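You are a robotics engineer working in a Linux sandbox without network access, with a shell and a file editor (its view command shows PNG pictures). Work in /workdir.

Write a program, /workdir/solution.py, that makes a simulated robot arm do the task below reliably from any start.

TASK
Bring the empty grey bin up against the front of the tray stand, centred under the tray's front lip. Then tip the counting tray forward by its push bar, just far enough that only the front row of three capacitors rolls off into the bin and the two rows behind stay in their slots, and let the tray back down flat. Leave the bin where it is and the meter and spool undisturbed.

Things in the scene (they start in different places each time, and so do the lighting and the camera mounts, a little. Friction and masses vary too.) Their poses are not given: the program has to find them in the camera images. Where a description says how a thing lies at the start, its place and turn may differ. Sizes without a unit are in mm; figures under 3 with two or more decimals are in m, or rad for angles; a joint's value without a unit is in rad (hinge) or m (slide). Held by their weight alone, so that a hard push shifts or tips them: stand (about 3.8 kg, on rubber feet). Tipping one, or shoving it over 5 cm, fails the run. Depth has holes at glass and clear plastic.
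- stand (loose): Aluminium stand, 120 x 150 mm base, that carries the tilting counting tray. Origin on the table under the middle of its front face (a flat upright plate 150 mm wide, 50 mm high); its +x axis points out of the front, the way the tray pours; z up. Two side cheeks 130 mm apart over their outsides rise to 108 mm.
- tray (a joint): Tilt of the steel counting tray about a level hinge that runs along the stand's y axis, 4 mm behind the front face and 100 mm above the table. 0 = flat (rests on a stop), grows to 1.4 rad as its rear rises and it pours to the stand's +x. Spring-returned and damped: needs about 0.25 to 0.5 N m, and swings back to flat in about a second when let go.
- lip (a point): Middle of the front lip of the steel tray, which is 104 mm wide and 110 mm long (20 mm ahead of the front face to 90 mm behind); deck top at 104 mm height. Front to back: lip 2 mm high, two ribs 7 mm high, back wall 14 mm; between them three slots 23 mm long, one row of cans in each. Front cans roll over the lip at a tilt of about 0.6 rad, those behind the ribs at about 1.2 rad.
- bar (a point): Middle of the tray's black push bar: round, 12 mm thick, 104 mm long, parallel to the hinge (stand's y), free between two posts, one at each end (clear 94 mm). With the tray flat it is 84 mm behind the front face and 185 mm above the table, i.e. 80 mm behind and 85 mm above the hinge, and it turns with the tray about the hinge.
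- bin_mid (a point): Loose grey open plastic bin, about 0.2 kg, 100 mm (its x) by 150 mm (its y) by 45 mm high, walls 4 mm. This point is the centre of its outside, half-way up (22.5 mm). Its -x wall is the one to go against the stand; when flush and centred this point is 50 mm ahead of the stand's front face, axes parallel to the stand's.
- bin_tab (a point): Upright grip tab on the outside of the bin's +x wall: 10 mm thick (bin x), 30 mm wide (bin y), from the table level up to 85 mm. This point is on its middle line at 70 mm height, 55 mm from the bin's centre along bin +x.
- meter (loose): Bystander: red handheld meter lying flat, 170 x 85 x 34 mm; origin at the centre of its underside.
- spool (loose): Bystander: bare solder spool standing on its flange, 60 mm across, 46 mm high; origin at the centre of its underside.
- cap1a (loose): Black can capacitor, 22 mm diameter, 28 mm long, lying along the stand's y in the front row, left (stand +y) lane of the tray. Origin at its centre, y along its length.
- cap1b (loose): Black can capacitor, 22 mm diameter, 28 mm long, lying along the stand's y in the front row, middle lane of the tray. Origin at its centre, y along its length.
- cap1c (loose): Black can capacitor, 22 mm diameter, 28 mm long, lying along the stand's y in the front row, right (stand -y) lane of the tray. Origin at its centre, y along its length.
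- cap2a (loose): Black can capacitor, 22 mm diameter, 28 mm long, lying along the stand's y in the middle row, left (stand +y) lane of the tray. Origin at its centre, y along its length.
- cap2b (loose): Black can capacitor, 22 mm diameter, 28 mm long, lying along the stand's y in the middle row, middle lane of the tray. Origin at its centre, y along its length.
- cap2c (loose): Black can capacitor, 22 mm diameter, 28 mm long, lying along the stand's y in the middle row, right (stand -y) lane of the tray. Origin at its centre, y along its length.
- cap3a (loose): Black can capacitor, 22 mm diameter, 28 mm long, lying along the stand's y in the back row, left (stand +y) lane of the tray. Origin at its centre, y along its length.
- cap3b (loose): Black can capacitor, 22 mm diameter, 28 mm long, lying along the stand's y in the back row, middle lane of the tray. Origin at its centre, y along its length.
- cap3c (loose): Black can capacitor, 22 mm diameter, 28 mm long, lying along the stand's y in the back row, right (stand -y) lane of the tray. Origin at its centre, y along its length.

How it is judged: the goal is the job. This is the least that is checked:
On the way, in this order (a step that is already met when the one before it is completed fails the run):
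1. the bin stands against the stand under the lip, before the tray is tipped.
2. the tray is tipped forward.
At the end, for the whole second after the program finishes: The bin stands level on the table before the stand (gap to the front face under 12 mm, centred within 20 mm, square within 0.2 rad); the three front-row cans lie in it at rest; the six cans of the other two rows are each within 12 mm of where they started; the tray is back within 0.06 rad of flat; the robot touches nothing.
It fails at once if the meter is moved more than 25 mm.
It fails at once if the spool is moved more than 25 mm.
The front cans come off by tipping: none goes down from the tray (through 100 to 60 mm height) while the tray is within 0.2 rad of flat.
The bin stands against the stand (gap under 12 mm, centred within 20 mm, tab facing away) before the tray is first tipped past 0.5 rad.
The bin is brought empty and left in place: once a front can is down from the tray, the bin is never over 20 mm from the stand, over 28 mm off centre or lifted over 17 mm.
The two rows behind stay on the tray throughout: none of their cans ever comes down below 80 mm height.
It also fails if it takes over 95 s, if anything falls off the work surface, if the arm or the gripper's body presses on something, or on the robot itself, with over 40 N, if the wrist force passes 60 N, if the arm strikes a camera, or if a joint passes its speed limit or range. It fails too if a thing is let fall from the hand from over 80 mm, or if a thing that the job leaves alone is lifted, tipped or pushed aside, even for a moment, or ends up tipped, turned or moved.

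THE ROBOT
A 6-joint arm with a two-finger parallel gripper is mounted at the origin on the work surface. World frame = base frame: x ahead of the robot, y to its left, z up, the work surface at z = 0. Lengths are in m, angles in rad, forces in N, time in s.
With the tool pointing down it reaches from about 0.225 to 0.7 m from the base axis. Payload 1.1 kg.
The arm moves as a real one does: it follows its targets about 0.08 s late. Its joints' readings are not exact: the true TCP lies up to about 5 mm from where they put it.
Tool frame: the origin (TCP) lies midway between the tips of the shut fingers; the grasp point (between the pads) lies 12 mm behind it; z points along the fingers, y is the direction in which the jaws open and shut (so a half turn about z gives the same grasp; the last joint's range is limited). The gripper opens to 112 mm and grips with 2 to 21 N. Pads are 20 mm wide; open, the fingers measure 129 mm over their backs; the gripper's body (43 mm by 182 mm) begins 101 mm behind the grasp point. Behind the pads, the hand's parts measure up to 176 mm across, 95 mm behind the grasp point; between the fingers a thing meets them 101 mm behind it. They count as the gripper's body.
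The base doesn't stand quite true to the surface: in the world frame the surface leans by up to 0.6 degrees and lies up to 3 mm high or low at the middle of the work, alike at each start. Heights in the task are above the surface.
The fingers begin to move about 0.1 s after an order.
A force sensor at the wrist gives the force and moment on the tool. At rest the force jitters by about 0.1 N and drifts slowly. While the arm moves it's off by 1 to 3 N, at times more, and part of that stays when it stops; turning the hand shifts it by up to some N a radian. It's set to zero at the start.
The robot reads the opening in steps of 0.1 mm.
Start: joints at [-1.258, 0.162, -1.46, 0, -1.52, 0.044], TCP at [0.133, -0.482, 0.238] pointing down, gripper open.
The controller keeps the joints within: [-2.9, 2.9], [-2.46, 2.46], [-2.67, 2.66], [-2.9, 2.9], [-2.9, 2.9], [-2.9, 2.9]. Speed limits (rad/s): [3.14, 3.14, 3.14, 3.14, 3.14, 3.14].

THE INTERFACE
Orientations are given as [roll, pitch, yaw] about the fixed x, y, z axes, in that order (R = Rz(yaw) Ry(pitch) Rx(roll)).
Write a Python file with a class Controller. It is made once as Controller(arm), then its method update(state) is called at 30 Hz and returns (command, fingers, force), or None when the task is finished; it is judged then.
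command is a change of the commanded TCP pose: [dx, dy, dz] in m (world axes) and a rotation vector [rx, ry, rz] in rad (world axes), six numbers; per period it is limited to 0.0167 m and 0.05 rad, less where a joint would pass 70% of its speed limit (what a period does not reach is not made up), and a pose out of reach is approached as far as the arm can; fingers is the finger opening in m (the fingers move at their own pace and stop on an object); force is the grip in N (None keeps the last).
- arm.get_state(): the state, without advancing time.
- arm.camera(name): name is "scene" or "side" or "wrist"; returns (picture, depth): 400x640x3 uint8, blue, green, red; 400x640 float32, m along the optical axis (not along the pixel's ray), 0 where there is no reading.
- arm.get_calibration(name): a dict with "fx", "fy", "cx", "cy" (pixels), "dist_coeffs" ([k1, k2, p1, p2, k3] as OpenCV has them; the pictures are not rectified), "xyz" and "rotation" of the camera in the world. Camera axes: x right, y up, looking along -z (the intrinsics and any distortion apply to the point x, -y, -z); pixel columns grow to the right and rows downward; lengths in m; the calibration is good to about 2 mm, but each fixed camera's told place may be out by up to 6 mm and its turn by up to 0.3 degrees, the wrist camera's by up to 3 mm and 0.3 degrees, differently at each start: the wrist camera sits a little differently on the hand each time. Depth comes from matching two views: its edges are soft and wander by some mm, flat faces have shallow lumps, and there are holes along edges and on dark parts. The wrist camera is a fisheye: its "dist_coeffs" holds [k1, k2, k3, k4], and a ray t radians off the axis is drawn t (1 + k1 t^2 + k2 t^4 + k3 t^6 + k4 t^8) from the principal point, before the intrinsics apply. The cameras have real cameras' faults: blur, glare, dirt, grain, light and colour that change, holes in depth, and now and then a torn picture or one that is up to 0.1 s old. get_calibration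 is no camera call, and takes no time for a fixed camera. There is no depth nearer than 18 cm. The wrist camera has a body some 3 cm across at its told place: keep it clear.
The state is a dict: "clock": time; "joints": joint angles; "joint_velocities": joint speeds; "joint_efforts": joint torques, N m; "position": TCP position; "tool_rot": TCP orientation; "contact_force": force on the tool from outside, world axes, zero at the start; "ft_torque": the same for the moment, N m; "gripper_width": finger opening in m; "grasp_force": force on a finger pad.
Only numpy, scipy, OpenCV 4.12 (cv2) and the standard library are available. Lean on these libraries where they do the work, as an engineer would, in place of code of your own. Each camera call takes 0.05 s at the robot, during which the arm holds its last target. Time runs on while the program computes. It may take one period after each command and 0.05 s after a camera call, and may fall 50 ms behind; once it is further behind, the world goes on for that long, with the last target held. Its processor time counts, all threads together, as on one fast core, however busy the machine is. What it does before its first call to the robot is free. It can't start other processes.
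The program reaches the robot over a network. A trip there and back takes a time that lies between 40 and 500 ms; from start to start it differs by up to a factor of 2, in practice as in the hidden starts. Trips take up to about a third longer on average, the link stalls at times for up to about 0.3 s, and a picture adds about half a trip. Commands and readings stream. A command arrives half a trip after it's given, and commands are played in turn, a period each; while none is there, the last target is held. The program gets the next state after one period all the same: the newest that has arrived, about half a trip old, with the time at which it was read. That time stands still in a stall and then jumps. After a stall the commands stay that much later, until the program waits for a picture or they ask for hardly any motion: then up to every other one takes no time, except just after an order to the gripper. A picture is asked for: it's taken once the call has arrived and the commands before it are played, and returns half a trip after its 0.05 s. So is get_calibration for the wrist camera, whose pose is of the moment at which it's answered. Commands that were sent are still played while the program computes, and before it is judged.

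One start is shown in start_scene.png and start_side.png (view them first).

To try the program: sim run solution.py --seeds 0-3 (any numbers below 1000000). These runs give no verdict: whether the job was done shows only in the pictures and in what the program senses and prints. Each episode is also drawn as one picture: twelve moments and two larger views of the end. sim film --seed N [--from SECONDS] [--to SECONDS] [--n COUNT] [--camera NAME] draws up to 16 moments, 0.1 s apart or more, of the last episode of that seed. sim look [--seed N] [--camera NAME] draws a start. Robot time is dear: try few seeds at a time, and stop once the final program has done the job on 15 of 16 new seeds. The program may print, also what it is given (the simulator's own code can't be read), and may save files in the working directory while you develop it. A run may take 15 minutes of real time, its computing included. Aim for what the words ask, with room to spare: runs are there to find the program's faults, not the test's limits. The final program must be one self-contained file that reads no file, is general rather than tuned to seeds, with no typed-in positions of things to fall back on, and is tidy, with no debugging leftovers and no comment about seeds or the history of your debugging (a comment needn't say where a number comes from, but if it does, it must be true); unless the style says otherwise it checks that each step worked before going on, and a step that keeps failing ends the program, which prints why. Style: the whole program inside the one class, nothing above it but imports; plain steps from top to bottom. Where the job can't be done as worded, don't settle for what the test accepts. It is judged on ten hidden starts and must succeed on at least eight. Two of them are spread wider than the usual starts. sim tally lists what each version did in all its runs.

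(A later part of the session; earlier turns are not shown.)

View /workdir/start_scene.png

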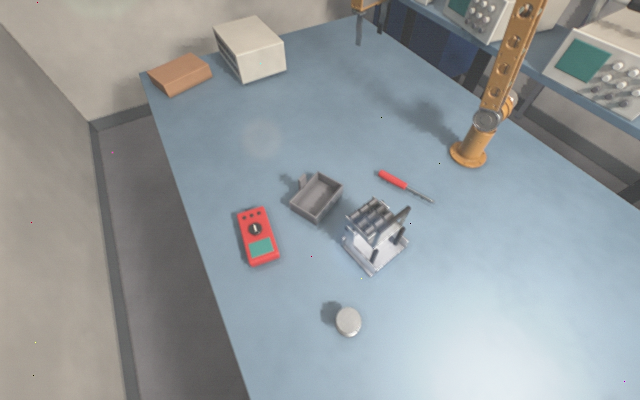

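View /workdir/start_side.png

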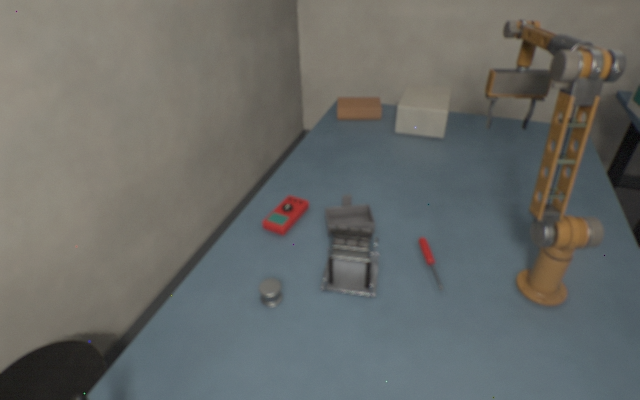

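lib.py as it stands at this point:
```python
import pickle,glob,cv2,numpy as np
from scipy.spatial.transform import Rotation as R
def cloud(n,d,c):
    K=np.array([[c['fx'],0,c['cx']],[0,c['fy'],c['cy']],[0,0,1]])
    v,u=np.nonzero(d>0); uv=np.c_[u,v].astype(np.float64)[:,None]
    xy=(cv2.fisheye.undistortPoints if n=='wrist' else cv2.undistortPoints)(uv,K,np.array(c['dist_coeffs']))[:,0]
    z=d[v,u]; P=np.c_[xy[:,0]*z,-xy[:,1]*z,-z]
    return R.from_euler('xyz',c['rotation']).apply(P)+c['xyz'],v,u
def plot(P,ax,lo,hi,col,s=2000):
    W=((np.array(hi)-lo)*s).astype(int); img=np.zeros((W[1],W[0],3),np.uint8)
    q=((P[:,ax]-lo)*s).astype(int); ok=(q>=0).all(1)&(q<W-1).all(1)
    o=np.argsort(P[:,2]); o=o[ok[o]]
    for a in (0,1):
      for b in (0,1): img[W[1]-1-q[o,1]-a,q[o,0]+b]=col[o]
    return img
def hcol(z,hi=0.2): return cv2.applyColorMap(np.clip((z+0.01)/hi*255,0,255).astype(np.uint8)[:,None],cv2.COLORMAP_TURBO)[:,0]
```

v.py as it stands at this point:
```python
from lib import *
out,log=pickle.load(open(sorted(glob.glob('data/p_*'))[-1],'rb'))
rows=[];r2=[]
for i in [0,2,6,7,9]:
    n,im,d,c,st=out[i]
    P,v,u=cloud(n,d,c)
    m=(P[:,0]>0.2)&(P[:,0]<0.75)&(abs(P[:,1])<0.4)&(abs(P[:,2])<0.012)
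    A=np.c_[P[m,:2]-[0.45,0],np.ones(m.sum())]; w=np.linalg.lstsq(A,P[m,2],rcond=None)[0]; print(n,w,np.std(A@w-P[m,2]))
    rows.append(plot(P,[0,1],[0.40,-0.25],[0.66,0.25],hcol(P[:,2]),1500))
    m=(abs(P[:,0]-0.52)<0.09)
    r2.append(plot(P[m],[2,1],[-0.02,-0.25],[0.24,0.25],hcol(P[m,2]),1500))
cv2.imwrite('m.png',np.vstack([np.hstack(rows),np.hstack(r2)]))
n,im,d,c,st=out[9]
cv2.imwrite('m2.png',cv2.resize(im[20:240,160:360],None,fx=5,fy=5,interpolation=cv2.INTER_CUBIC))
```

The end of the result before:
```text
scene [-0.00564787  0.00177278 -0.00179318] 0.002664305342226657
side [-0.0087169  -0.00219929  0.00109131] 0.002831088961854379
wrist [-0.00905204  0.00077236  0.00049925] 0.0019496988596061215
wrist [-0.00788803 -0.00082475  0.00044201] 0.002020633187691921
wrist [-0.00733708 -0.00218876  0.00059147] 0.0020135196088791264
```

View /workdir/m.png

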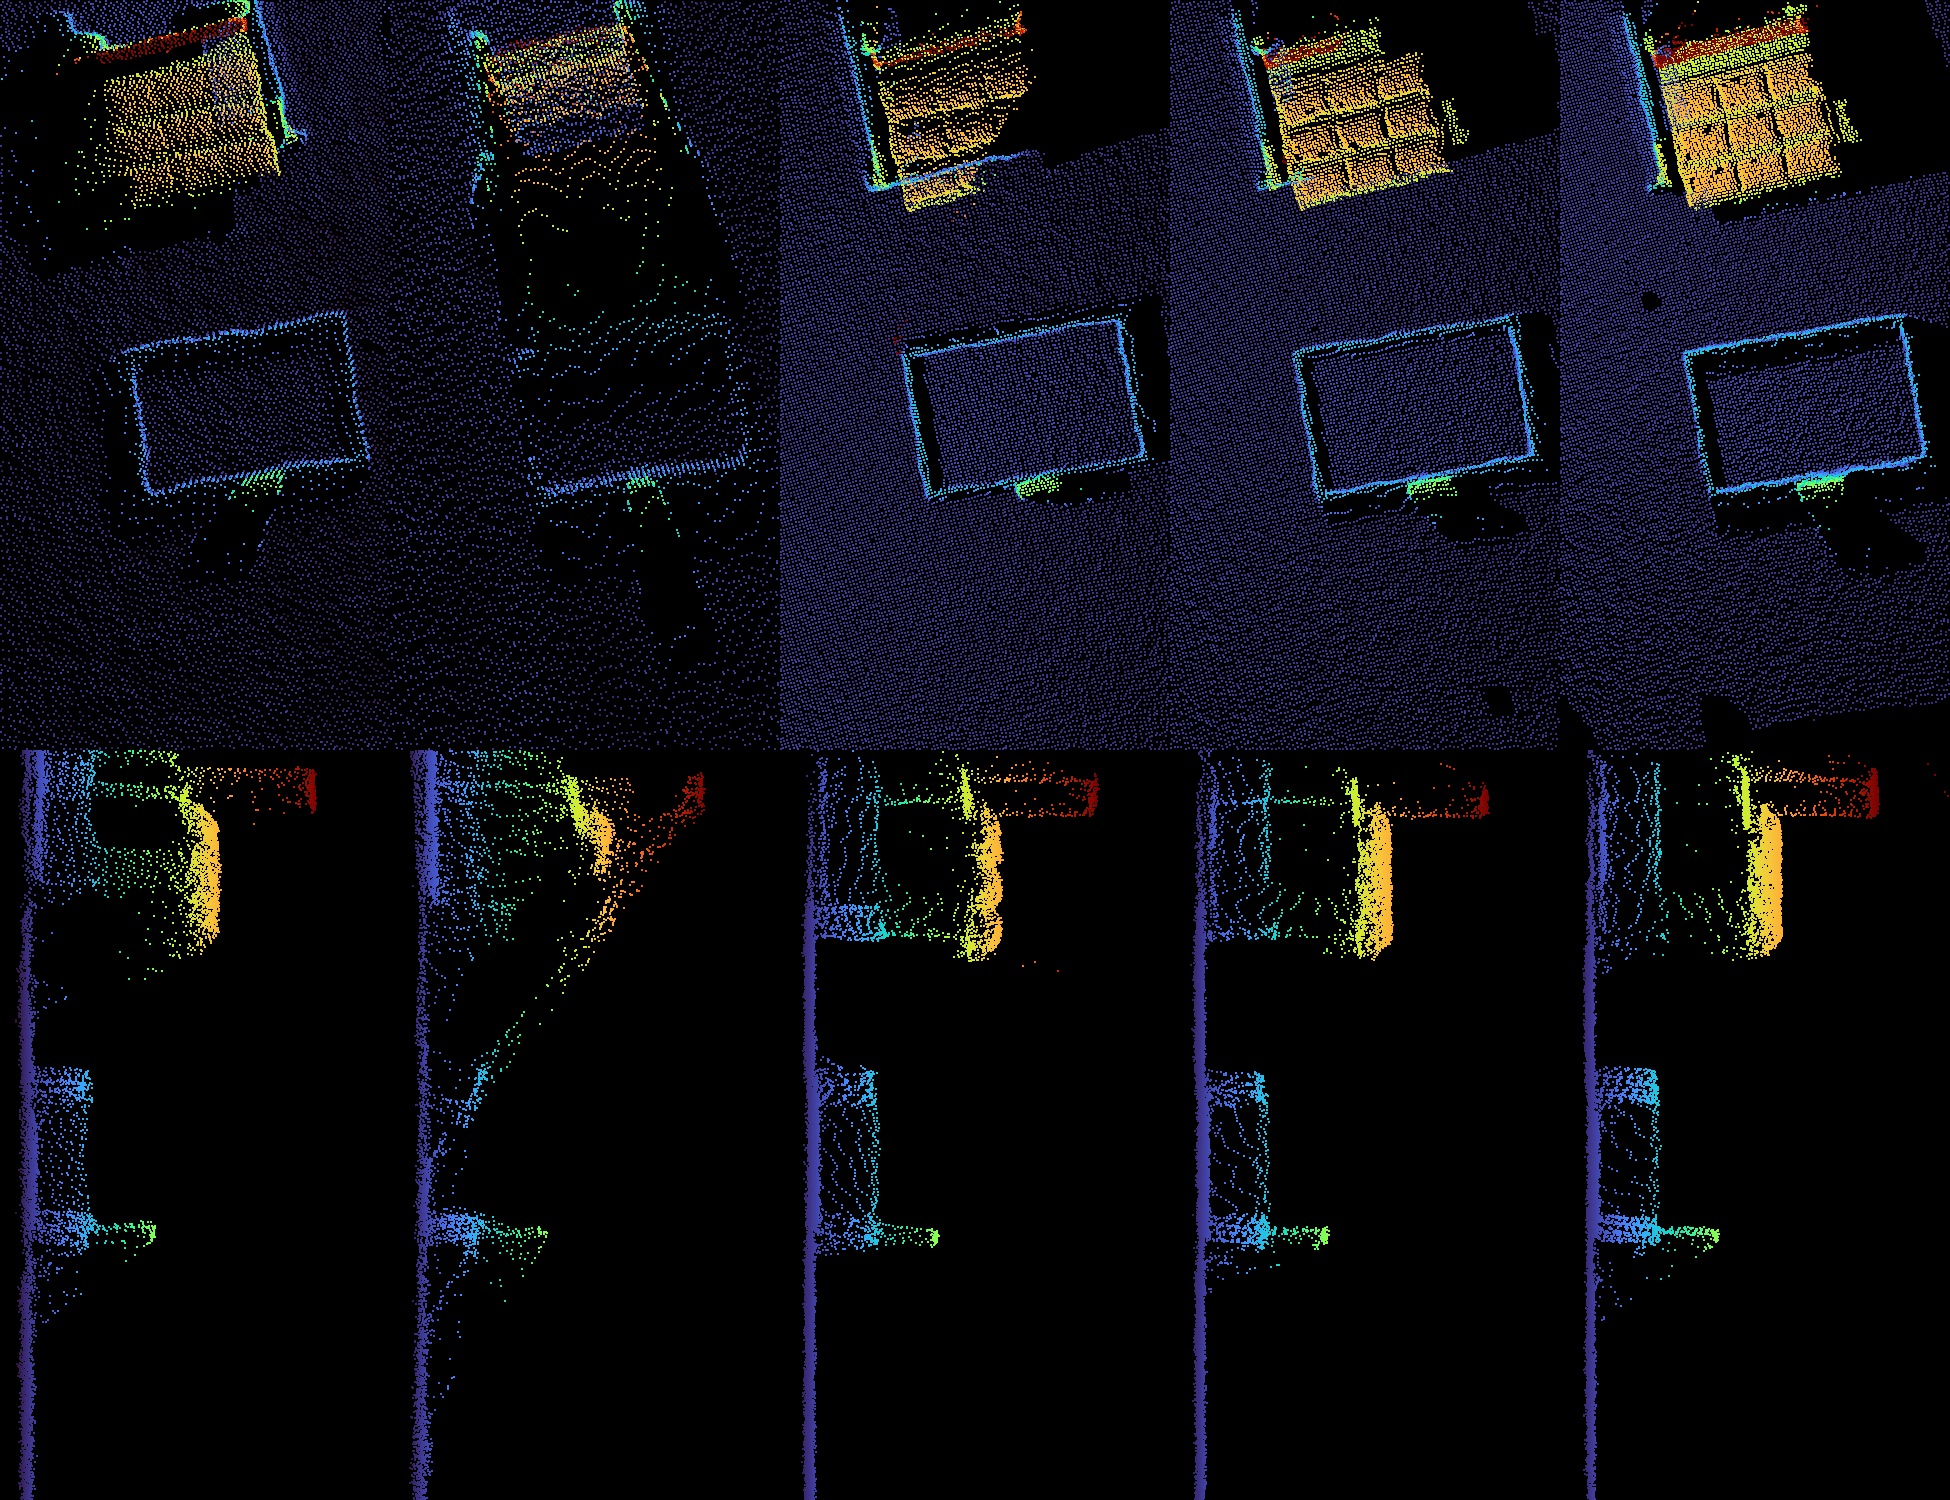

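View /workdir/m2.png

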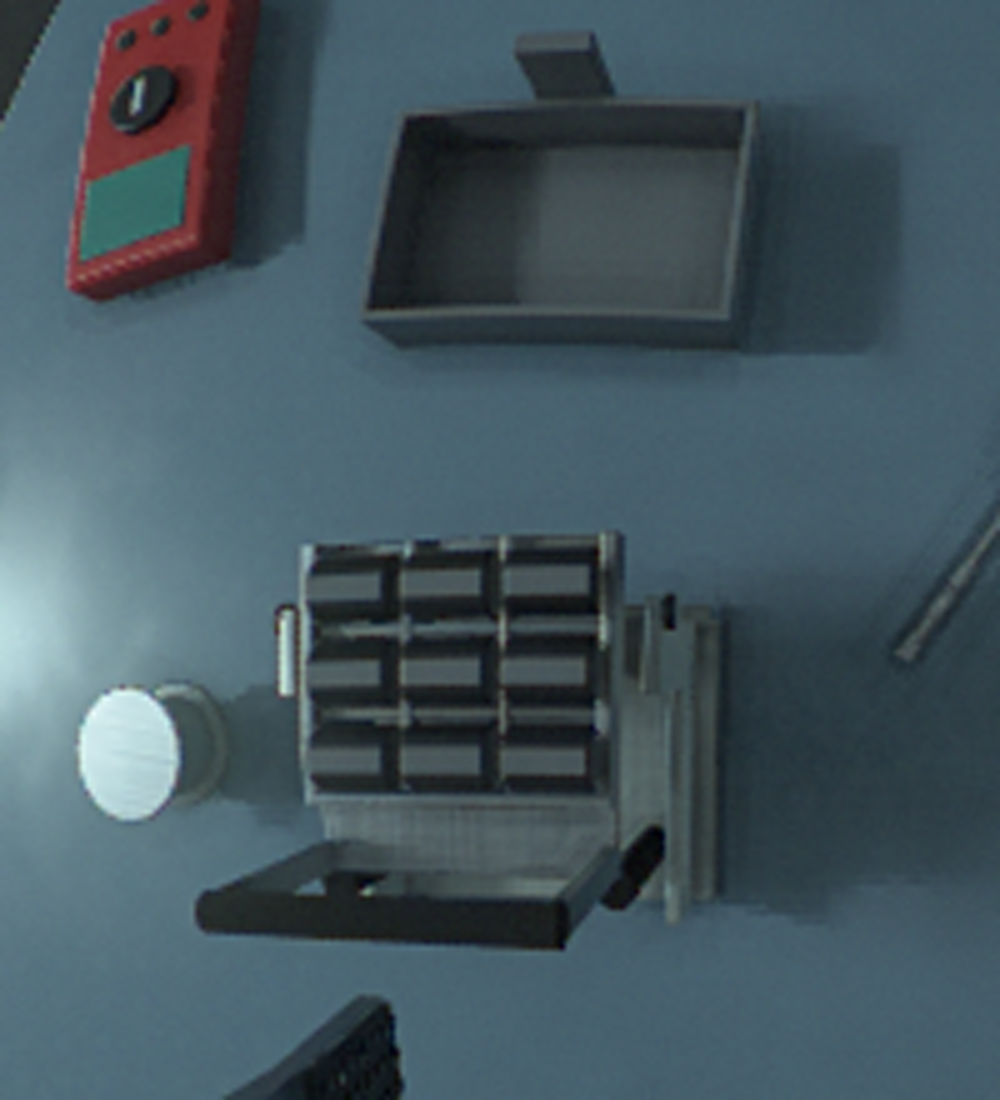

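```bash
cd /workdir; cat > v.py <<'E'
from lib import *
out,log=pickle.load(open(sorted(glob.glob('data/p_*'))[-1],'rb'))
Ps=[]
for i in [6,7,8,9]:
    n,im,d,c,st=out[i]
    T=R.from_euler('xyz',st['tool_rot']); print(T.inv().apply(c['xyz']-st['position']), (T.inv()*R.from_euler('xyz',c['rotation'])).as_euler('xyz'))
    P,v,u=cloud(n,d,c)
    m=(P[:,0]>0.2)&(P[:,0]<0.75)&(abs(P[:,1])<0.4)&(abs(P[:,2])<0.012)
    A=np.c_[P[:,:2]-[0.45,0],np.ones(len(P))]; w=np.linalg.lstsq(A[m],P[m,2],rcond=None)[0]; P[:,2]-=A@w
    Ps.append(P)
P=np.vstack(Ps)
Q=R.from_euler('z',1.32).apply(P-[0.531,0.143,0])
Q=Q[(abs(Q[:,1])<0.09)&(Q[:,0]>-0.14)&(Q[:,0]<0.05)]
def grid(img,lo,s):
    for k in range(-20,25):
        x=int((k*0.01-lo[0])*s); y=img.shape[0]-1-int((k*0.01-lo[1])*s); c=(90,90,90) if k%5==0 else (35,35,35)
        if k==0:c=(200,200,200)
        if 0<=x<img.shape[1]: img[:,x]=np.maximum(img[:,x],c)
        if 0<=y<img.shape[0]: img[y]=np.maximum(img[y],c)
    return img
s=4000
def pl(Q,ax,lo): return grid(plot(Q,ax,lo,np.array(lo)+0.22001,hcol(Q[:,2]),s),lo,s)
cv2.imwrite('m.png',np.vstack([np.hstack([pl(Q,[0,1],[-0.15,-0.11]),pl(Q,[1,2],[-0.11,-0.01])]),np.hstack([pl(Q[abs(Q[:,1])<0.045],[0,2],[-0.15,-0.01]),pl(Q[abs(Q[:,1])>0.056],[0,2],[-0.15,-0.01])])]))
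t=np.array([s['clock'] for s in log]); print(np.round(np.diff(t)[:80],3))
E
python3 v.py
```

View /workdir/m.png

```text
[ 0.06724388  0.01429246 -0.17294178] [2.90391193e+00 4.06829737e-04 1.57101149e+00]
[ 0.06724414  0.01429233 -0.17294191] [2.90390924e+00 4.12048386e-04 1.57100173e+00]
[ 0.06724236  0.01429086 -0.1729412 ] [2.90387496e+00 3.95302757e-04 1.57101020e+00]
[ 0.06724323  0.01429207 -0.17293854] [2.90391361e+00 4.11281546e-04 1.57100817e+00]
[1.592 0.033 0.008 0.033 0.025 0.033 0.067 0.033 0.042 0.025 0.025 0.042
 0.033 0.033 0.033 0.042 0.033 0.025 0.033 0.033 0.025 0.025 0.05  0.033
 0.033 0.033 0.033 0.033 0.025 0.033 0.042 0.025 0.033 0.033 0.033 0.033
 0.042 0.033 0.033 0.025 0.042 0.033 0.033 0.025 0.033 0.033 0.042 0.033
 0.025 0.033 0.042 0.025 0.033 0.042 0.033 0.033 0.025 0.042 0.033 0.017
 0.033 0.042 0.033 0.033 0.033 0.033 0.042 0.033 0.025 0.033 0.05  0.025
 0.033 0.033 0.033 0.033 0.025 0.033 0.033 0.025]
```

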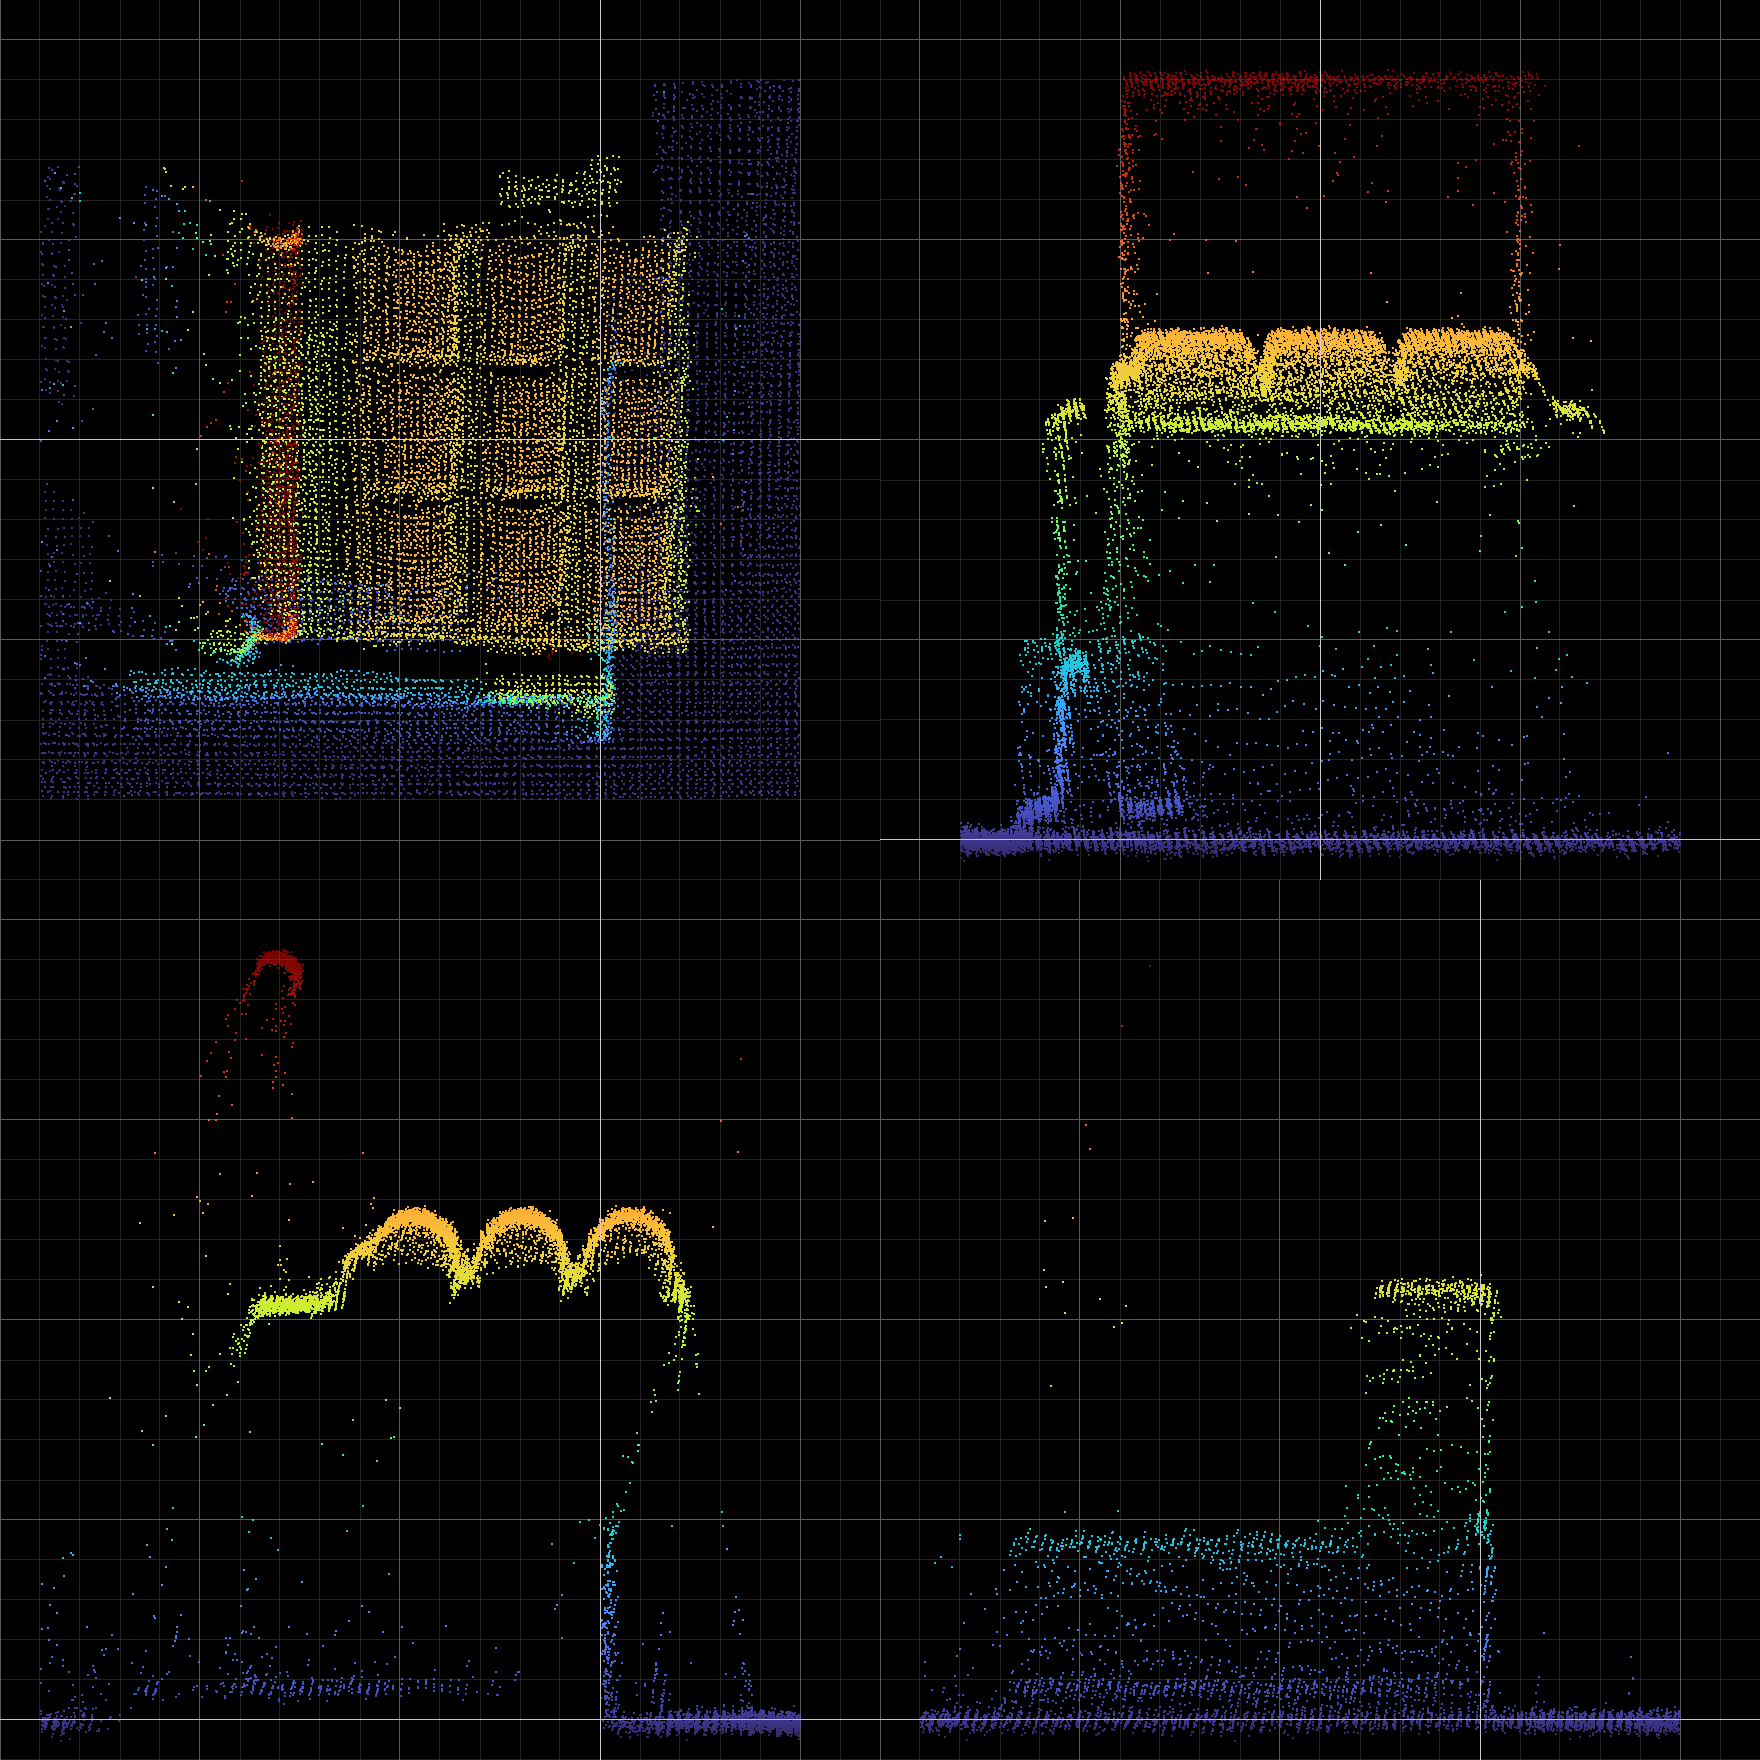

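```bash
cd /workdir; cat > solution.py <<'E'
import cv2
import numpy as np
from scipy.optimize import least_squares
from scipy.spatial.transform import Rotation


class Controller:
    """Docks the bin at the tray stand, then pours the tray's front row into it.

    A pose on the table is (x, y, yaw). Heights are above the table.
    """

    RATE = 30.0

    # Shapes in mm, each in its thing's own frame.
    # Boxes: centre and half sizes. Rods lie along y: centre, radius, half length.
    FRAME_BOXES = np.array([
        [-3, 0, 25, 3, 75, 25],                                  # front plate
        [-60, 0, 4, 60, 75, 4],                                  # base
        [-60, 62, 22, 60, 3, 22], [-60, -62, 22, 60, 3, 22],     # cheeks, low part
        [-14, 62, 54, 14, 3, 54], [-14, -62, 54, 14, 3, 54],     # cheeks, high part
    ]) / 1000
    TRAY_BOXES = np.array([
        [-35, 0, 102, 55, 52, 2],                                # deck
        [-62, 0, 111, 2, 52, 7],                                 # back wall
        [-22, 50, 111, 42, 2, 7], [-22, -50, 111, 42, 2, 7],     # side walls
        [-84, 49.5, 145, 4, 2.5, 41], [-84, -49.5, 145, 4, 2.5, 41],  # posts
    ]) / 1000
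    CAN_RODS = np.array([[x, y, 115, 11, 14]
                         for x in (5, -22, -49) for y in (33, 0, -33)]) / 1000
    BAR_ROD = np.array([[-84, 0, 185, 6, 52]]) / 1000
    BIN_BOXES = np.array([
        [48, 0, 22.5, 2, 75, 22.5], [-48, 0, 22.5, 2, 75, 22.5],
        [0, 73, 22.5, 50, 2, 22.5], [0, -73, 22.5, 50, 2, 22.5],
        [55, 0, 42.5, 5, 15, 42.5],                              # tab
    ]) / 1000
    STAND = (np.vstack([FRAME_BOXES, TRAY_BOXES]), np.vstack([CAN_RODS, BAR_ROD]))
    BIN = (BIN_BOXES, np.empty((0, 5)))
    # Height bands whose outlines, seen from above, tell a thing and its heading.
    STAND_BANDS = ((0.098, 0.135), (0.172, 0.200))
    BIN_BANDS = ((0.022, 0.052), (0.062, 0.092))

    HINGE = np.array([-0.004, 0.0, 0.100])
    DECK_HEIGHT = 0.104
    BIN_HALF_LENGTH = 0.050
    TAB_X = 0.055
    TAB_HEIGHT = 0.070

    GRASP_DEPTH = 0.012       # grasp point behind the TCP
    PAD_HALF_WIDTH = 0.010
    OPEN, AJAR, SHUT = 0.112, 0.045, 0.0
    WRIST_RANGE = 2.75        # the part of the last joint's range that is used
    TRAVEL_HEIGHT = 0.245     # the finger tips clear the bar
    FORCE_LIMIT = 25.0

    def __init__(self, arm):
        self.arm = arm
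        self.state = None
        self.position = self.rotation = None     # where the TCP has been sent
        self.fingers, self.grip = self.OPEN, 21.0
        self.table = np.zeros(3)                 # z = a x + b y + c
        self.stand = self.bin = None
        self.steps = self.job()

    def update(self, state):
        self.state = state
        try:
            return next(self.steps, None)
        except RuntimeError as reason:
            print(f"Stopped: {reason}")
            return None

    # ---------------------------------------------------------------- the job

    def job(self):
        self.adopt_reading()
        self.find_stand()
        yield from self.survey()

        for _ in range(3):
            yield from self.grasp_tab()
            yield from self.dock_bin()
            yield from self.survey()
            if self.bin_is_docked():
                break
        else:
            raise RuntimeError("the bin would not stay square against the stand")

        yield from self.reach_behind_bar()
        yield from self.pour_front_row()
        yield from self.leave_bar()
        self.check_result()
        print("Done: the front row is in the bin and the tray is flat.")

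    def find_stand(self):
        """Get the stand's rough pose from a fixed camera."""
        for camera in ("scene", "scene", "side", "scene", "side"):
            self.stand = self.locate(self.look(camera), self.STAND, self.STAND_BANDS)
            if self.stand is not None:
                return
        raise RuntimeError("the fixed cameras do not show the stand")

    def survey(self):
        """Measure stand and bin in one wrist view, so that its errors are common to both."""
        for ahead in (0.0, 0.05, -0.03, 0.10):
            yield from self.go_to_viewpoint(ahead)
            points = self.look("wrist")
            stand = self.locate(points, self.STAND, self.STAND_BANDS)
            if stand is None:
                continue
            self.stand = stand
            self.bin = self.locate(self.without_stand(points), self.BIN, self.BIN_BANDS)
            if self.bin is not None:
                return
        raise RuntimeError("the wrist camera does not show both the stand and the bin")

    def grasp_tab(self):
        """Take the tab from above, with the jaws across its thickness."""
        turn = self.wrap(self.stand[2] - self.bin[2])
        for _ in range(3):
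            tab = self.to_world(self.bin, [self.TAB_X, 0, self.TAB_HEIGHT - self.GRASP_DEPTH])
            yaw = self.nearest_jaw_yaw(tab, self.bin[2] + np.pi / 2 + turn / 2) - turn / 2
            self.fingers = self.AJAR
            yield from self.move([*tab[:2], self.position[2]], yaw)
            yield from self.move_exactly(tab + [0, 0, 0.05])
            yield from self.move(tab, speed=0.06)
            yield from self.settle()
            self.fingers = self.SHUT
            yield from self.wait_for_fingers()
            if 0.007 < self.state["gripper_width"] < 0.014:
                return
            yield from self.let_go()
            yield from self.survey()
        raise RuntimeError("the fingers keep missing the bin's tab")

    def dock_bin(self):
        """Carry the bin to the stand, feel for the front face and set it down there."""
        def tcp(gap, lift):
            return self.to_world(self.stand, [gap + self.BIN_HALF_LENGTH + self.TAB_X, 0,
                                              self.TAB_HEIGHT - self.GRASP_DEPTH + lift])

        carry, hover = 0.040, 0.003
        yaw = self.rotation.as_euler("xyz")[2] + self.wrap(self.stand[2] - self.bin[2])
        yield from self.move(self.position + [0, 0, carry], speed=0.08)
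        yield from self.move(tcp(0.025, carry), yaw, speed=0.12)
        yield from self.move_exactly(tcp(0.010, hover), speed=0.06)

        free = self.state["contact_force"].copy()
        outward = np.array([np.cos(self.stand[2]), np.sin(self.stand[2]), 0])
        for gap in np.arange(0.007, -0.012, -0.0015):
            yield from self.move(tcp(gap, hover))
            yield from self.settle(0.1)
            if (self.state["contact_force"] - free) @ outward > 3.0:
                break
        yield from self.move(tcp(gap, 0.0))
        yield from self.settle(0.1)
        yield from self.let_go()

    def bin_is_docked(self):
        x, y, _ = self.to_local(self.stand, np.array([[*self.bin[:2], 0.0]]))[0]
        gap, skew = x - self.BIN_HALF_LENGTH, self.wrap(self.bin[2] - self.stand[2])
        print(f"Bin: gap {gap * 1000:.1f} mm, {y * 1000:.1f} mm off centre, skew {skew:.3f} rad")
        return gap < 0.005 and abs(y) < 0.008 and abs(skew) < 0.07

    def reach_behind_bar(self):
        """Lower the shut fingers just behind the middle of the bar."""
        behind = self.push_point(0.0, clearance=0.018)
        self.fingers = self.SHUT
        yield from self.move_exactly([*behind[:2], self.position[2]], self.facing_yaw(behind))
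        yield from self.move(behind, speed=0.08)
        yield from self.move(self.push_point(0.0), speed=0.04)

    def pour_front_row(self):
        """Tip in small steps until the front slots are seen empty, then lower the tray."""
        pushed, poured, tilt = 0.55, False, 0.0
        yield from self.swing(0.0, pushed, rate=0.3)
        while not poured and tilt < 0.98 and pushed < 1.1:
            yield from self.swing(pushed, pushed + 0.07, rate=0.15)
            pushed += 0.07
            yield from self.settle(0.6)
            points = self.look("wrist", level=False)
            tilt = self.measure_tilt(points, pushed)
            filled = self.slot_filling(points, tilt)
            poured = bool(np.all(filled[:3] < 0.2))
        print(f"Tray tipped to {tilt:.2f} rad")
        yield from self.swing(pushed, 0.0, rate=0.3)

    def leave_bar(self):
        behind = self.push_point(0.0, clearance=0.018)
        yield from self.move(behind, speed=0.04)
        yield from self.move([*behind[:2], self.TRAVEL_HEIGHT], speed=0.12)
        self.fingers = self.OPEN
        yield from self.go_to_viewpoint(0.0)

    def check_result(self):
        """Look the finished job over, again if the first picture raises a doubt."""
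        for _ in range(3):
            points = self.look("wrist")
            tilt = self.measure_tilt(points, 0.0)
            filled = self.slot_filling(points, tilt)
            self.bin, _ = self.refine(self.without_stand(points), self.BIN, self.bin)
            if abs(tilt) > 0.05:
                fault = "the tray is not back flat"
            elif not np.all(filled[:3] < 0.2):
                fault = "the front row is not seen empty"
            elif not np.all(filled[3:] > 0.5):
                fault = "a can of the rear rows is not seen in its slot"
            elif self.cans_in_bin(points) < 2.3:
                fault = "fewer than three cans are seen in the bin"
            elif not self.bin_is_docked():
                fault = "the bin has shifted"
            else:
                return
        raise RuntimeError(fault)

    # ----------------------------------------------------------------- motion

    def go_to_viewpoint(self, ahead):
        spot = self.to_world(self.stand, [ahead, 0, self.TRAVEL_HEIGHT])
        yield from self.move(spot, self.facing_yaw(spot), speed=0.3)
        yield from self.settle()
        self.adopt_reading()

    def let_go(self):
        self.fingers = self.AJAR
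        yield from self.wait_for_fingers()
        yield from self.move([*self.position[:2], self.TRAVEL_HEIGHT])
        self.fingers = self.OPEN

    def push_point(self, tilt, clearance=0.0):
        """TCP position at which the side of the shut fingers holds the bar at this tilt."""
        bar = self.HINGE + Rotation.from_euler("y", tilt).apply(self.BAR_ROD[0, :3] - self.HINGE)
        back = self.BAR_ROD[0, 3] + self.PAD_HALF_WIDTH + clearance
        return self.to_world(self.stand, bar - [back, 0, 0.018])

    def swing(self, start, end, rate):
        """Follow the bar's arc from one tilt to another."""
        for share in self.ramp(abs(end - start) / rate):
            yield self.command(self.push_point(start + share * (end - start)), self.rotation)

    def move(self, position, yaw=None, speed=0.2):
        """Go in a straight line with the tool pointing down."""
        start, heading = self.position, self.rotation.as_euler("xyz")[2]
        shift = np.asarray(position) - start
        turn = 0.0
        if yaw is not None:
            # Turn the way that keeps the last joint inside its range.
            turn = (self.wrist_angle(start, heading) - self.wrist_angle(position, yaw)
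                    + np.arctan2(position[1], position[0]) - np.arctan2(start[1], start[0]))
        lean = (Rotation.from_euler("xyz", [np.pi, 0, heading]).inv() * self.rotation).as_rotvec()
        for share in self.ramp(max(np.linalg.norm(shift) / speed, abs(turn) / 0.85, 0.15)):
            down = Rotation.from_euler("xyz", [np.pi, 0, heading + share * turn])
            yield self.command(start + share * shift,
                               down * Rotation.from_rotvec((1 - share) * lean))

    def move_exactly(self, position, yaw=None, speed=0.2):
        """Move, then make up what the joint readings show to be missing."""
        yaw = self.rotation.as_euler("xyz")[2] if yaw is None else yaw
        for _ in range(3):
            yield from self.move(position, yaw, speed)
            yield from self.settle()
            self.adopt_reading()
            miss = np.linalg.norm(self.position - position)
            if miss < 0.0015:
                break
        if miss > 0.006:
            raise RuntimeError(f"the arm cannot reach {np.round(position, 3)}")

    def settle(self, seconds=0.3):
        """Hold still, then wait until the robot has played every command sent so far."""
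        for _ in range(round(seconds * self.RATE)):
            yield self.command(self.position, self.rotation)
        self.arm.get_calibration("wrist")
        self.state = self.arm.get_state()

    def wait_for_fingers(self):
        yield from self.settle(0.5)
        for _ in range(8):
            width = self.state["gripper_width"]
            yield from self.settle(0.1)
            if abs(self.state["gripper_width"] - width) < 0.0005:
                return

    def command(self, position, rotation):
        force = np.linalg.norm(self.state["contact_force"])
        if force > self.FORCE_LIMIT:
            raise RuntimeError(f"the hand met a force of {force:.0f} N")
        change = np.r_[position - self.position, (rotation * self.rotation.inv()).as_rotvec()]
        self.position, self.rotation = position, rotation
        return change, self.fingers, self.grip

    def adopt_reading(self):
        self.position = np.array(self.state["position"])
        self.rotation = Rotation.from_euler("xyz", self.state["tool_rot"])

    def ramp(self, seconds):
        """Shares of a move, one per period, starting and ending gently."""
        time = np.linspace(0, 1, int(np.ceil(seconds * self.RATE)) + 1)[1:]
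        return time * time * (3 - 2 * time)

    def wrist_angle(self, position, yaw):
        """The last joint's angle with the tool pointing down at this place and yaw."""
        return self.wrap(np.arctan2(position[1], position[0]) - yaw)

    def facing_yaw(self, position):
        """Tool yaw that puts the wrist camera toward the stand's front, as nearly as it can."""
        wrist = self.wrist_angle(position, self.stand[2])
        return self.stand[2] + wrist - np.clip(wrist, -self.WRIST_RANGE, self.WRIST_RANGE)

    def nearest_jaw_yaw(self, position, yaw):
        """Of the two yaws that give the same grasp, the one nearer the wrist's middle."""
        return min(yaw, yaw + np.pi, key=lambda y: abs(self.wrist_angle(position, y)))

    # ------------------------------------------------------------- perception

    def look(self, camera, level=True):
        """Points standing on the table within reach, as world x, y and height."""
        _, depth = self.arm.camera(camera)
        lens = self.arm.get_calibration(camera)
        rows, columns = np.nonzero(depth > 0)
        if len(rows) < 1000:
            return np.empty((0, 3))
        matrix = np.array([[lens["fx"], 0, lens["cx"]], [0, lens["fy"], lens["cy"]], [0, 0, 1]])
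        undistort = cv2.fisheye.undistortPoints if camera == "wrist" else cv2.undistortPoints
        pixels = np.c_[columns, rows].astype(float)[:, None]
        rays = undistort(pixels, matrix, np.asarray(lens["dist_coeffs"], float))[:, 0]
        points = np.c_[rays[:, 0], -rays[:, 1], -np.ones(len(rays))] * depth[rows, columns, None]
        points = Rotation.from_euler("xyz", lens["rotation"]).apply(points) + lens["xyz"]

        reach = np.hypot(points[:, 0], points[:, 1])
        points = points[(reach > 0.15) & (reach < 0.8) & (points[:, 0] > 0)]
        ground = np.c_[points[:, :2], np.ones(len(points))]
        if level:
            for band in (0.02, 0.008, 0.004):
                flat = np.flatnonzero(abs(points[:, 2] - ground @ self.table) < band)[::4]
                if len(flat) > 500:
                    self.table = np.linalg.lstsq(ground[flat], points[flat, 2], rcond=None)[0]
        points[:, 2] -= ground @ self.table
        return points[(points[:, 2] > 0.012) & (points[:, 2] < 0.23)]

    def locate(self, points, model, bands):
        """The pose of a thing among the points, or None if nothing there matches it."""
        if len(points) < 200:
            return None
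        pose, likeness = self.search(points, model, bands)
        if likeness < 0.3:
            return None
        pose, agreement = self.refine(points, model, pose)
        return pose if agreement > 0.6 else None

    def search(self, points, model, bands):
        """Match the model's outlines in each height band over all places and headings."""
        cell, half = 0.004, 34
        corner = points[:, :2].min(axis=0) - half * cell
        index = np.rint((points[:, :2] - corner) / cell).astype(int)
        width, height = index.max(axis=0) + half + 1
        x, y = np.meshgrid(*2 * [np.arange(-half, half + 1) * cell])
        maps, templates = [], []
        for low, high in bands:
            seen = np.zeros((height, width), np.float32)
            inside = (points[:, 2] > low) & (points[:, 2] < high)
            seen[index[inside, 1], index[inside, 0]] = 1
            maps.append(seen)
            away = np.min([self.distance(np.c_[x.ravel(), y.ravel(), np.full(x.size, z)], model)
                           for z in np.linspace(low + 0.006, high - 0.012, 3)], axis=0)
            on, around = away < 0.003, (away > 0.008) & (away < 0.035)
            templates.append((on / on.sum() - around / around.sum()).reshape(x.shape))

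        best, pose = -np.inf, None
        for degrees in range(-180, 180, 6):
            turn = cv2.getRotationMatrix2D((half, half), -degrees, 1)
            score = sum(cv2.matchTemplate(seen, cv2.warpAffine(np.float32(template), turn, x.shape),
                                          cv2.TM_CCORR)
                        for seen, template in zip(maps, templates)) / len(bands)
            _, peak, _, place = cv2.minMaxLoc(score)
            if peak > best:
                best, pose = peak, np.r_[corner + (np.array(place) + half) * cell, np.radians(degrees)]
        return pose, best

    def refine(self, points, model, pose):
        """Fit the model to the points near it. Also gives the share of them that lie on it."""
        points = points[np.linalg.norm(points[:, :2] - pose[:2], axis=1) < 0.16]
        points = points[::len(points) // 2500 + 1]
        for margin, scale in ((0.015, 0.003), (0.010, 0.0015)):
            near = points[self.distance(self.to_local(pose, points), model) < margin]
            if len(near) < 50:
                return pose, 0.0
            fit = least_squares(lambda p: self.distance(self.to_local(p, near), model), pose,
                                loss="soft_l1", f_scale=scale, x_scale=[1, 1, 15], max_nfev=12)
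            pose = fit.x
        return pose, np.mean(abs(fit.fun) < 0.003)

    def without_stand(self, points):
        x, y, z = self.to_local(self.stand, points).T
        stand = (x > -0.135) & (abs(y) < 0.09) & (x < np.where(z > 0.052, 0.03, 0.004))
        return points[~stand]

    def to_tray(self, local, tilt):
        """Points of the stand's frame, turned back with the tray to where they are when flat."""
        return self.HINGE + Rotation.from_euler("y", -tilt).apply(local - self.HINGE)

    def measure_tilt(self, points, guess):
        local = self.to_local(self.stand, points)
        local = local[(abs(local[:, 1]) < 0.046) & (local[:, 2] > 0.085)
                      & (np.linalg.norm(local - self.HINGE, axis=1) < 0.105)]
        if len(local) < 100:
            return guess
        local = local[::len(local) // 1000 + 1]
        tray = (self.TRAY_BOXES, self.CAN_RODS)
        return least_squares(lambda t: self.distance(self.to_tray(local, t[0]), tray), [guess],
                             loss="soft_l1", f_scale=0.002, max_nfev=20).x[0]

    def slot_filling(self, points, tilt):
        """For each slot, the share of its points that stand can-high; NaN where none is seen."""
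        x, y, z = self.to_tray(self.to_local(self.stand, points), tilt).T
        rise = z - self.DECK_HEIGHT
        shares = []
        for can_x, can_y, *_ in self.CAN_RODS:
            slot = (abs(x - can_x) < 0.009) & (abs(y - can_y) < 0.009) & (abs(rise - 0.011) < 0.019)
            shares.append(np.mean(rise[slot] > 0.012) if slot.sum() >= 10 else np.nan)
        return np.array(shares)

    def cans_in_bin(self, points):
        """The area covered at can height inside the bin, in cans."""
        local = self.to_local(self.bin, points)
        inside = local[(abs(local[:, 0]) < 0.043) & (abs(local[:, 1]) < 0.068)
                       & (local[:, 2] > 0.015) & (local[:, 2] < 0.036)]
        cell = 0.0025
        return len(np.unique(np.floor(inside[:, :2] / cell), axis=0)) * cell ** 2 / (0.022 * 0.028)

    # --------------------------------------------------------------- geometry

    @staticmethod
    def distance(points, model):
        """Signed distance from each point to the surface of a set of boxes and rods."""
        boxes, rods = model
        offset = points[:, None] - rods[:, :3]
        to_rods = np.stack([np.hypot(offset[..., 0], offset[..., 2]) - rods[:, 3],
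                            abs(offset[..., 1]) - rods[:, 4]], axis=-1)
        to_boxes = abs(points[:, None] - boxes[:, :3]) - boxes[:, 3:]
        return np.hstack([np.linalg.norm(np.maximum(d, 0), axis=-1) + np.minimum(d.max(axis=-1), 0)
                          for d in (to_boxes, to_rods)]).min(axis=1)

    @staticmethod
    def to_local(pose, points):
        return (points - [pose[0], pose[1], 0]) @ Rotation.from_euler("z", pose[2]).as_matrix()

    def to_world(self, pose, point):
        x, y, height = Rotation.from_euler("z", pose[2]).apply(point) + [pose[0], pose[1], 0]
        return np.array([x, y, height + self.table @ [x, y, 1]])

    @staticmethod
    def wrap(angle):
        return (angle + np.pi) % (2 * np.pi) - np.pi
E
cat > off.py <<'E'
from lib import *
import time
from solution import Controller
np.set_printoptions(precision=4,suppress=True,linewidth=160)
out,log=pickle.load(open(sorted(glob.glob('data/p_*'))[-1],'rb'))
class A:
    def camera(s,n): return s.o[1],s.o[2]
    def get_calibration(s,n): return s.o[3]
a=A(); c=Controller(a)
for o in out:
    a.o=o; t=time.process_time(); P=c.look(o[0]); t1=time.process_time()
    p,l=c.search(P,c.STAND,c.STAND_BANDS); t2=time.process_time(); p2,g=c.refine(P,c.STAND,p); c.stand=p2; t3=time.process_time()
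    Q=c.without_stand(P); b,lb=c.search(Q,c.BIN,c.BIN_BANDS); b2,gb=c.refine(Q,c.BIN,b); c.bin=b2
    print(o[0],p2,'%.2f %.2f'%(l,g),b2,'%.2f %.2f'%(lb,gb),np.diff([t,t1,t2,t3,time.process_time()]))
    tl=c.measure_tilt(P,0.); print('    ',tl,c.slot_filling(P,tl),c.cans_in_bin(P))
E
python3 off.py
```

```text
scene [ 0.5303  0.1409 -1.3419] 0.67 0.90 [ 0.5625 -0.0208 -1.4021] 0.70 0.90 [0.0582 0.448  0.1646 0.1686]
     -0.006989580693213118 [1.     0.9592 0.913  0.9828 1.     1.     1.     1.     1.    ] 0.5580357142857143
scene [ 0.5305  0.1409 -1.3408] 0.68 0.91 [ 0.5622 -0.0206 -1.3998] 0.69 0.89 [0.0617 0.3857 0.1064 0.1218]
     -0.011136274414989685 [1.     1.     0.9574 0.9661 0.9821 1.     1.     1.     1.    ] 0.7102272727272727
side [ 0.5286  0.1392 -1.3525] 0.51 0.68 [ 0.5609 -0.0213 -1.3948] 0.39 0.77 [0.0451 0.4657 0.2315 0.1914]
     0.04105648835915173 [ 1. nan nan nan nan nan  1.  1.  1.] 0.7406655844155844
side [ 0.529   0.1397 -1.3436] 0.52 0.69 [ 0.5611 -0.0212 -1.4042] 0.45 0.76 [0.0517 0.4603 0.2734 0.1714]
     0.026851466032231312 [1.        nan 0.7857    nan    nan    nan 1.     1.     1.    ] 1.0146103896103895
wrist [ 0.1953 -0.366   1.5708] 0.01 0.00 [ 0.7212 -0.1258  0.3355] 0.06 0.67 [0.0126 0.1678 0.0003 0.0733]
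     0.0 [nan nan nan nan nan nan nan nan nan] 0.08116883116883117
wrist [ 0.495  -0.1397 -3.144 ] 0.00 0.93 [ 0.7309 -0.0788 -0.0448] 0.14 0.48 [0.0096 0.1749 0.0505 0.0858]
     0.0 [nan nan nan nan nan nan nan nan nan] 2.8814935064935066
wrist [ 0.5309  0.1407 -1.3338] 0.54 0.95 [ 0.5631 -0.0208 -1.3959] 0.62 0.96 [0.012  0.1942 0.124  0.0825]
     0.0027434551141328916 [   nan 0.9286 0.9615    nan 0.9841 1.     1.     1.     0.9733] 0.0
wrist [ 0.5318  0.1407 -1.3351] 0.61 0.96 [ 0.5641 -0.022  -1.3985] 0.68 0.96 [0.0123 0.1841 0.1803 0.0963]
     0.0018823280776855888 [1. 1. 1. 1. 1. 1. 1. 1. 1.] 0.20292207792207792
wrist [ 0.5319  0.1406 -1.3331] 0.59 0.97 [ 0.564  -0.0219 -1.3975] 0.69 0.96 [0.0144 0.1758 0.1864 0.0854]
     0.0010285589053368018 [1. 1. 1. 1. 1. 1. 1. 1. 1.] 0.2739448051948052
wrist [ 0.5327  0.141  -1.3344] 0.80 0.97 [ 0.5649 -0.0217 -1.4037] 0.64 0.98 [0.0112 0.1736 0.1545 0.0981]
     0.002452859321516576 [1. 1. 1. 1. 1. 1. 1. 1. 1.] 0.14204545454545453
```

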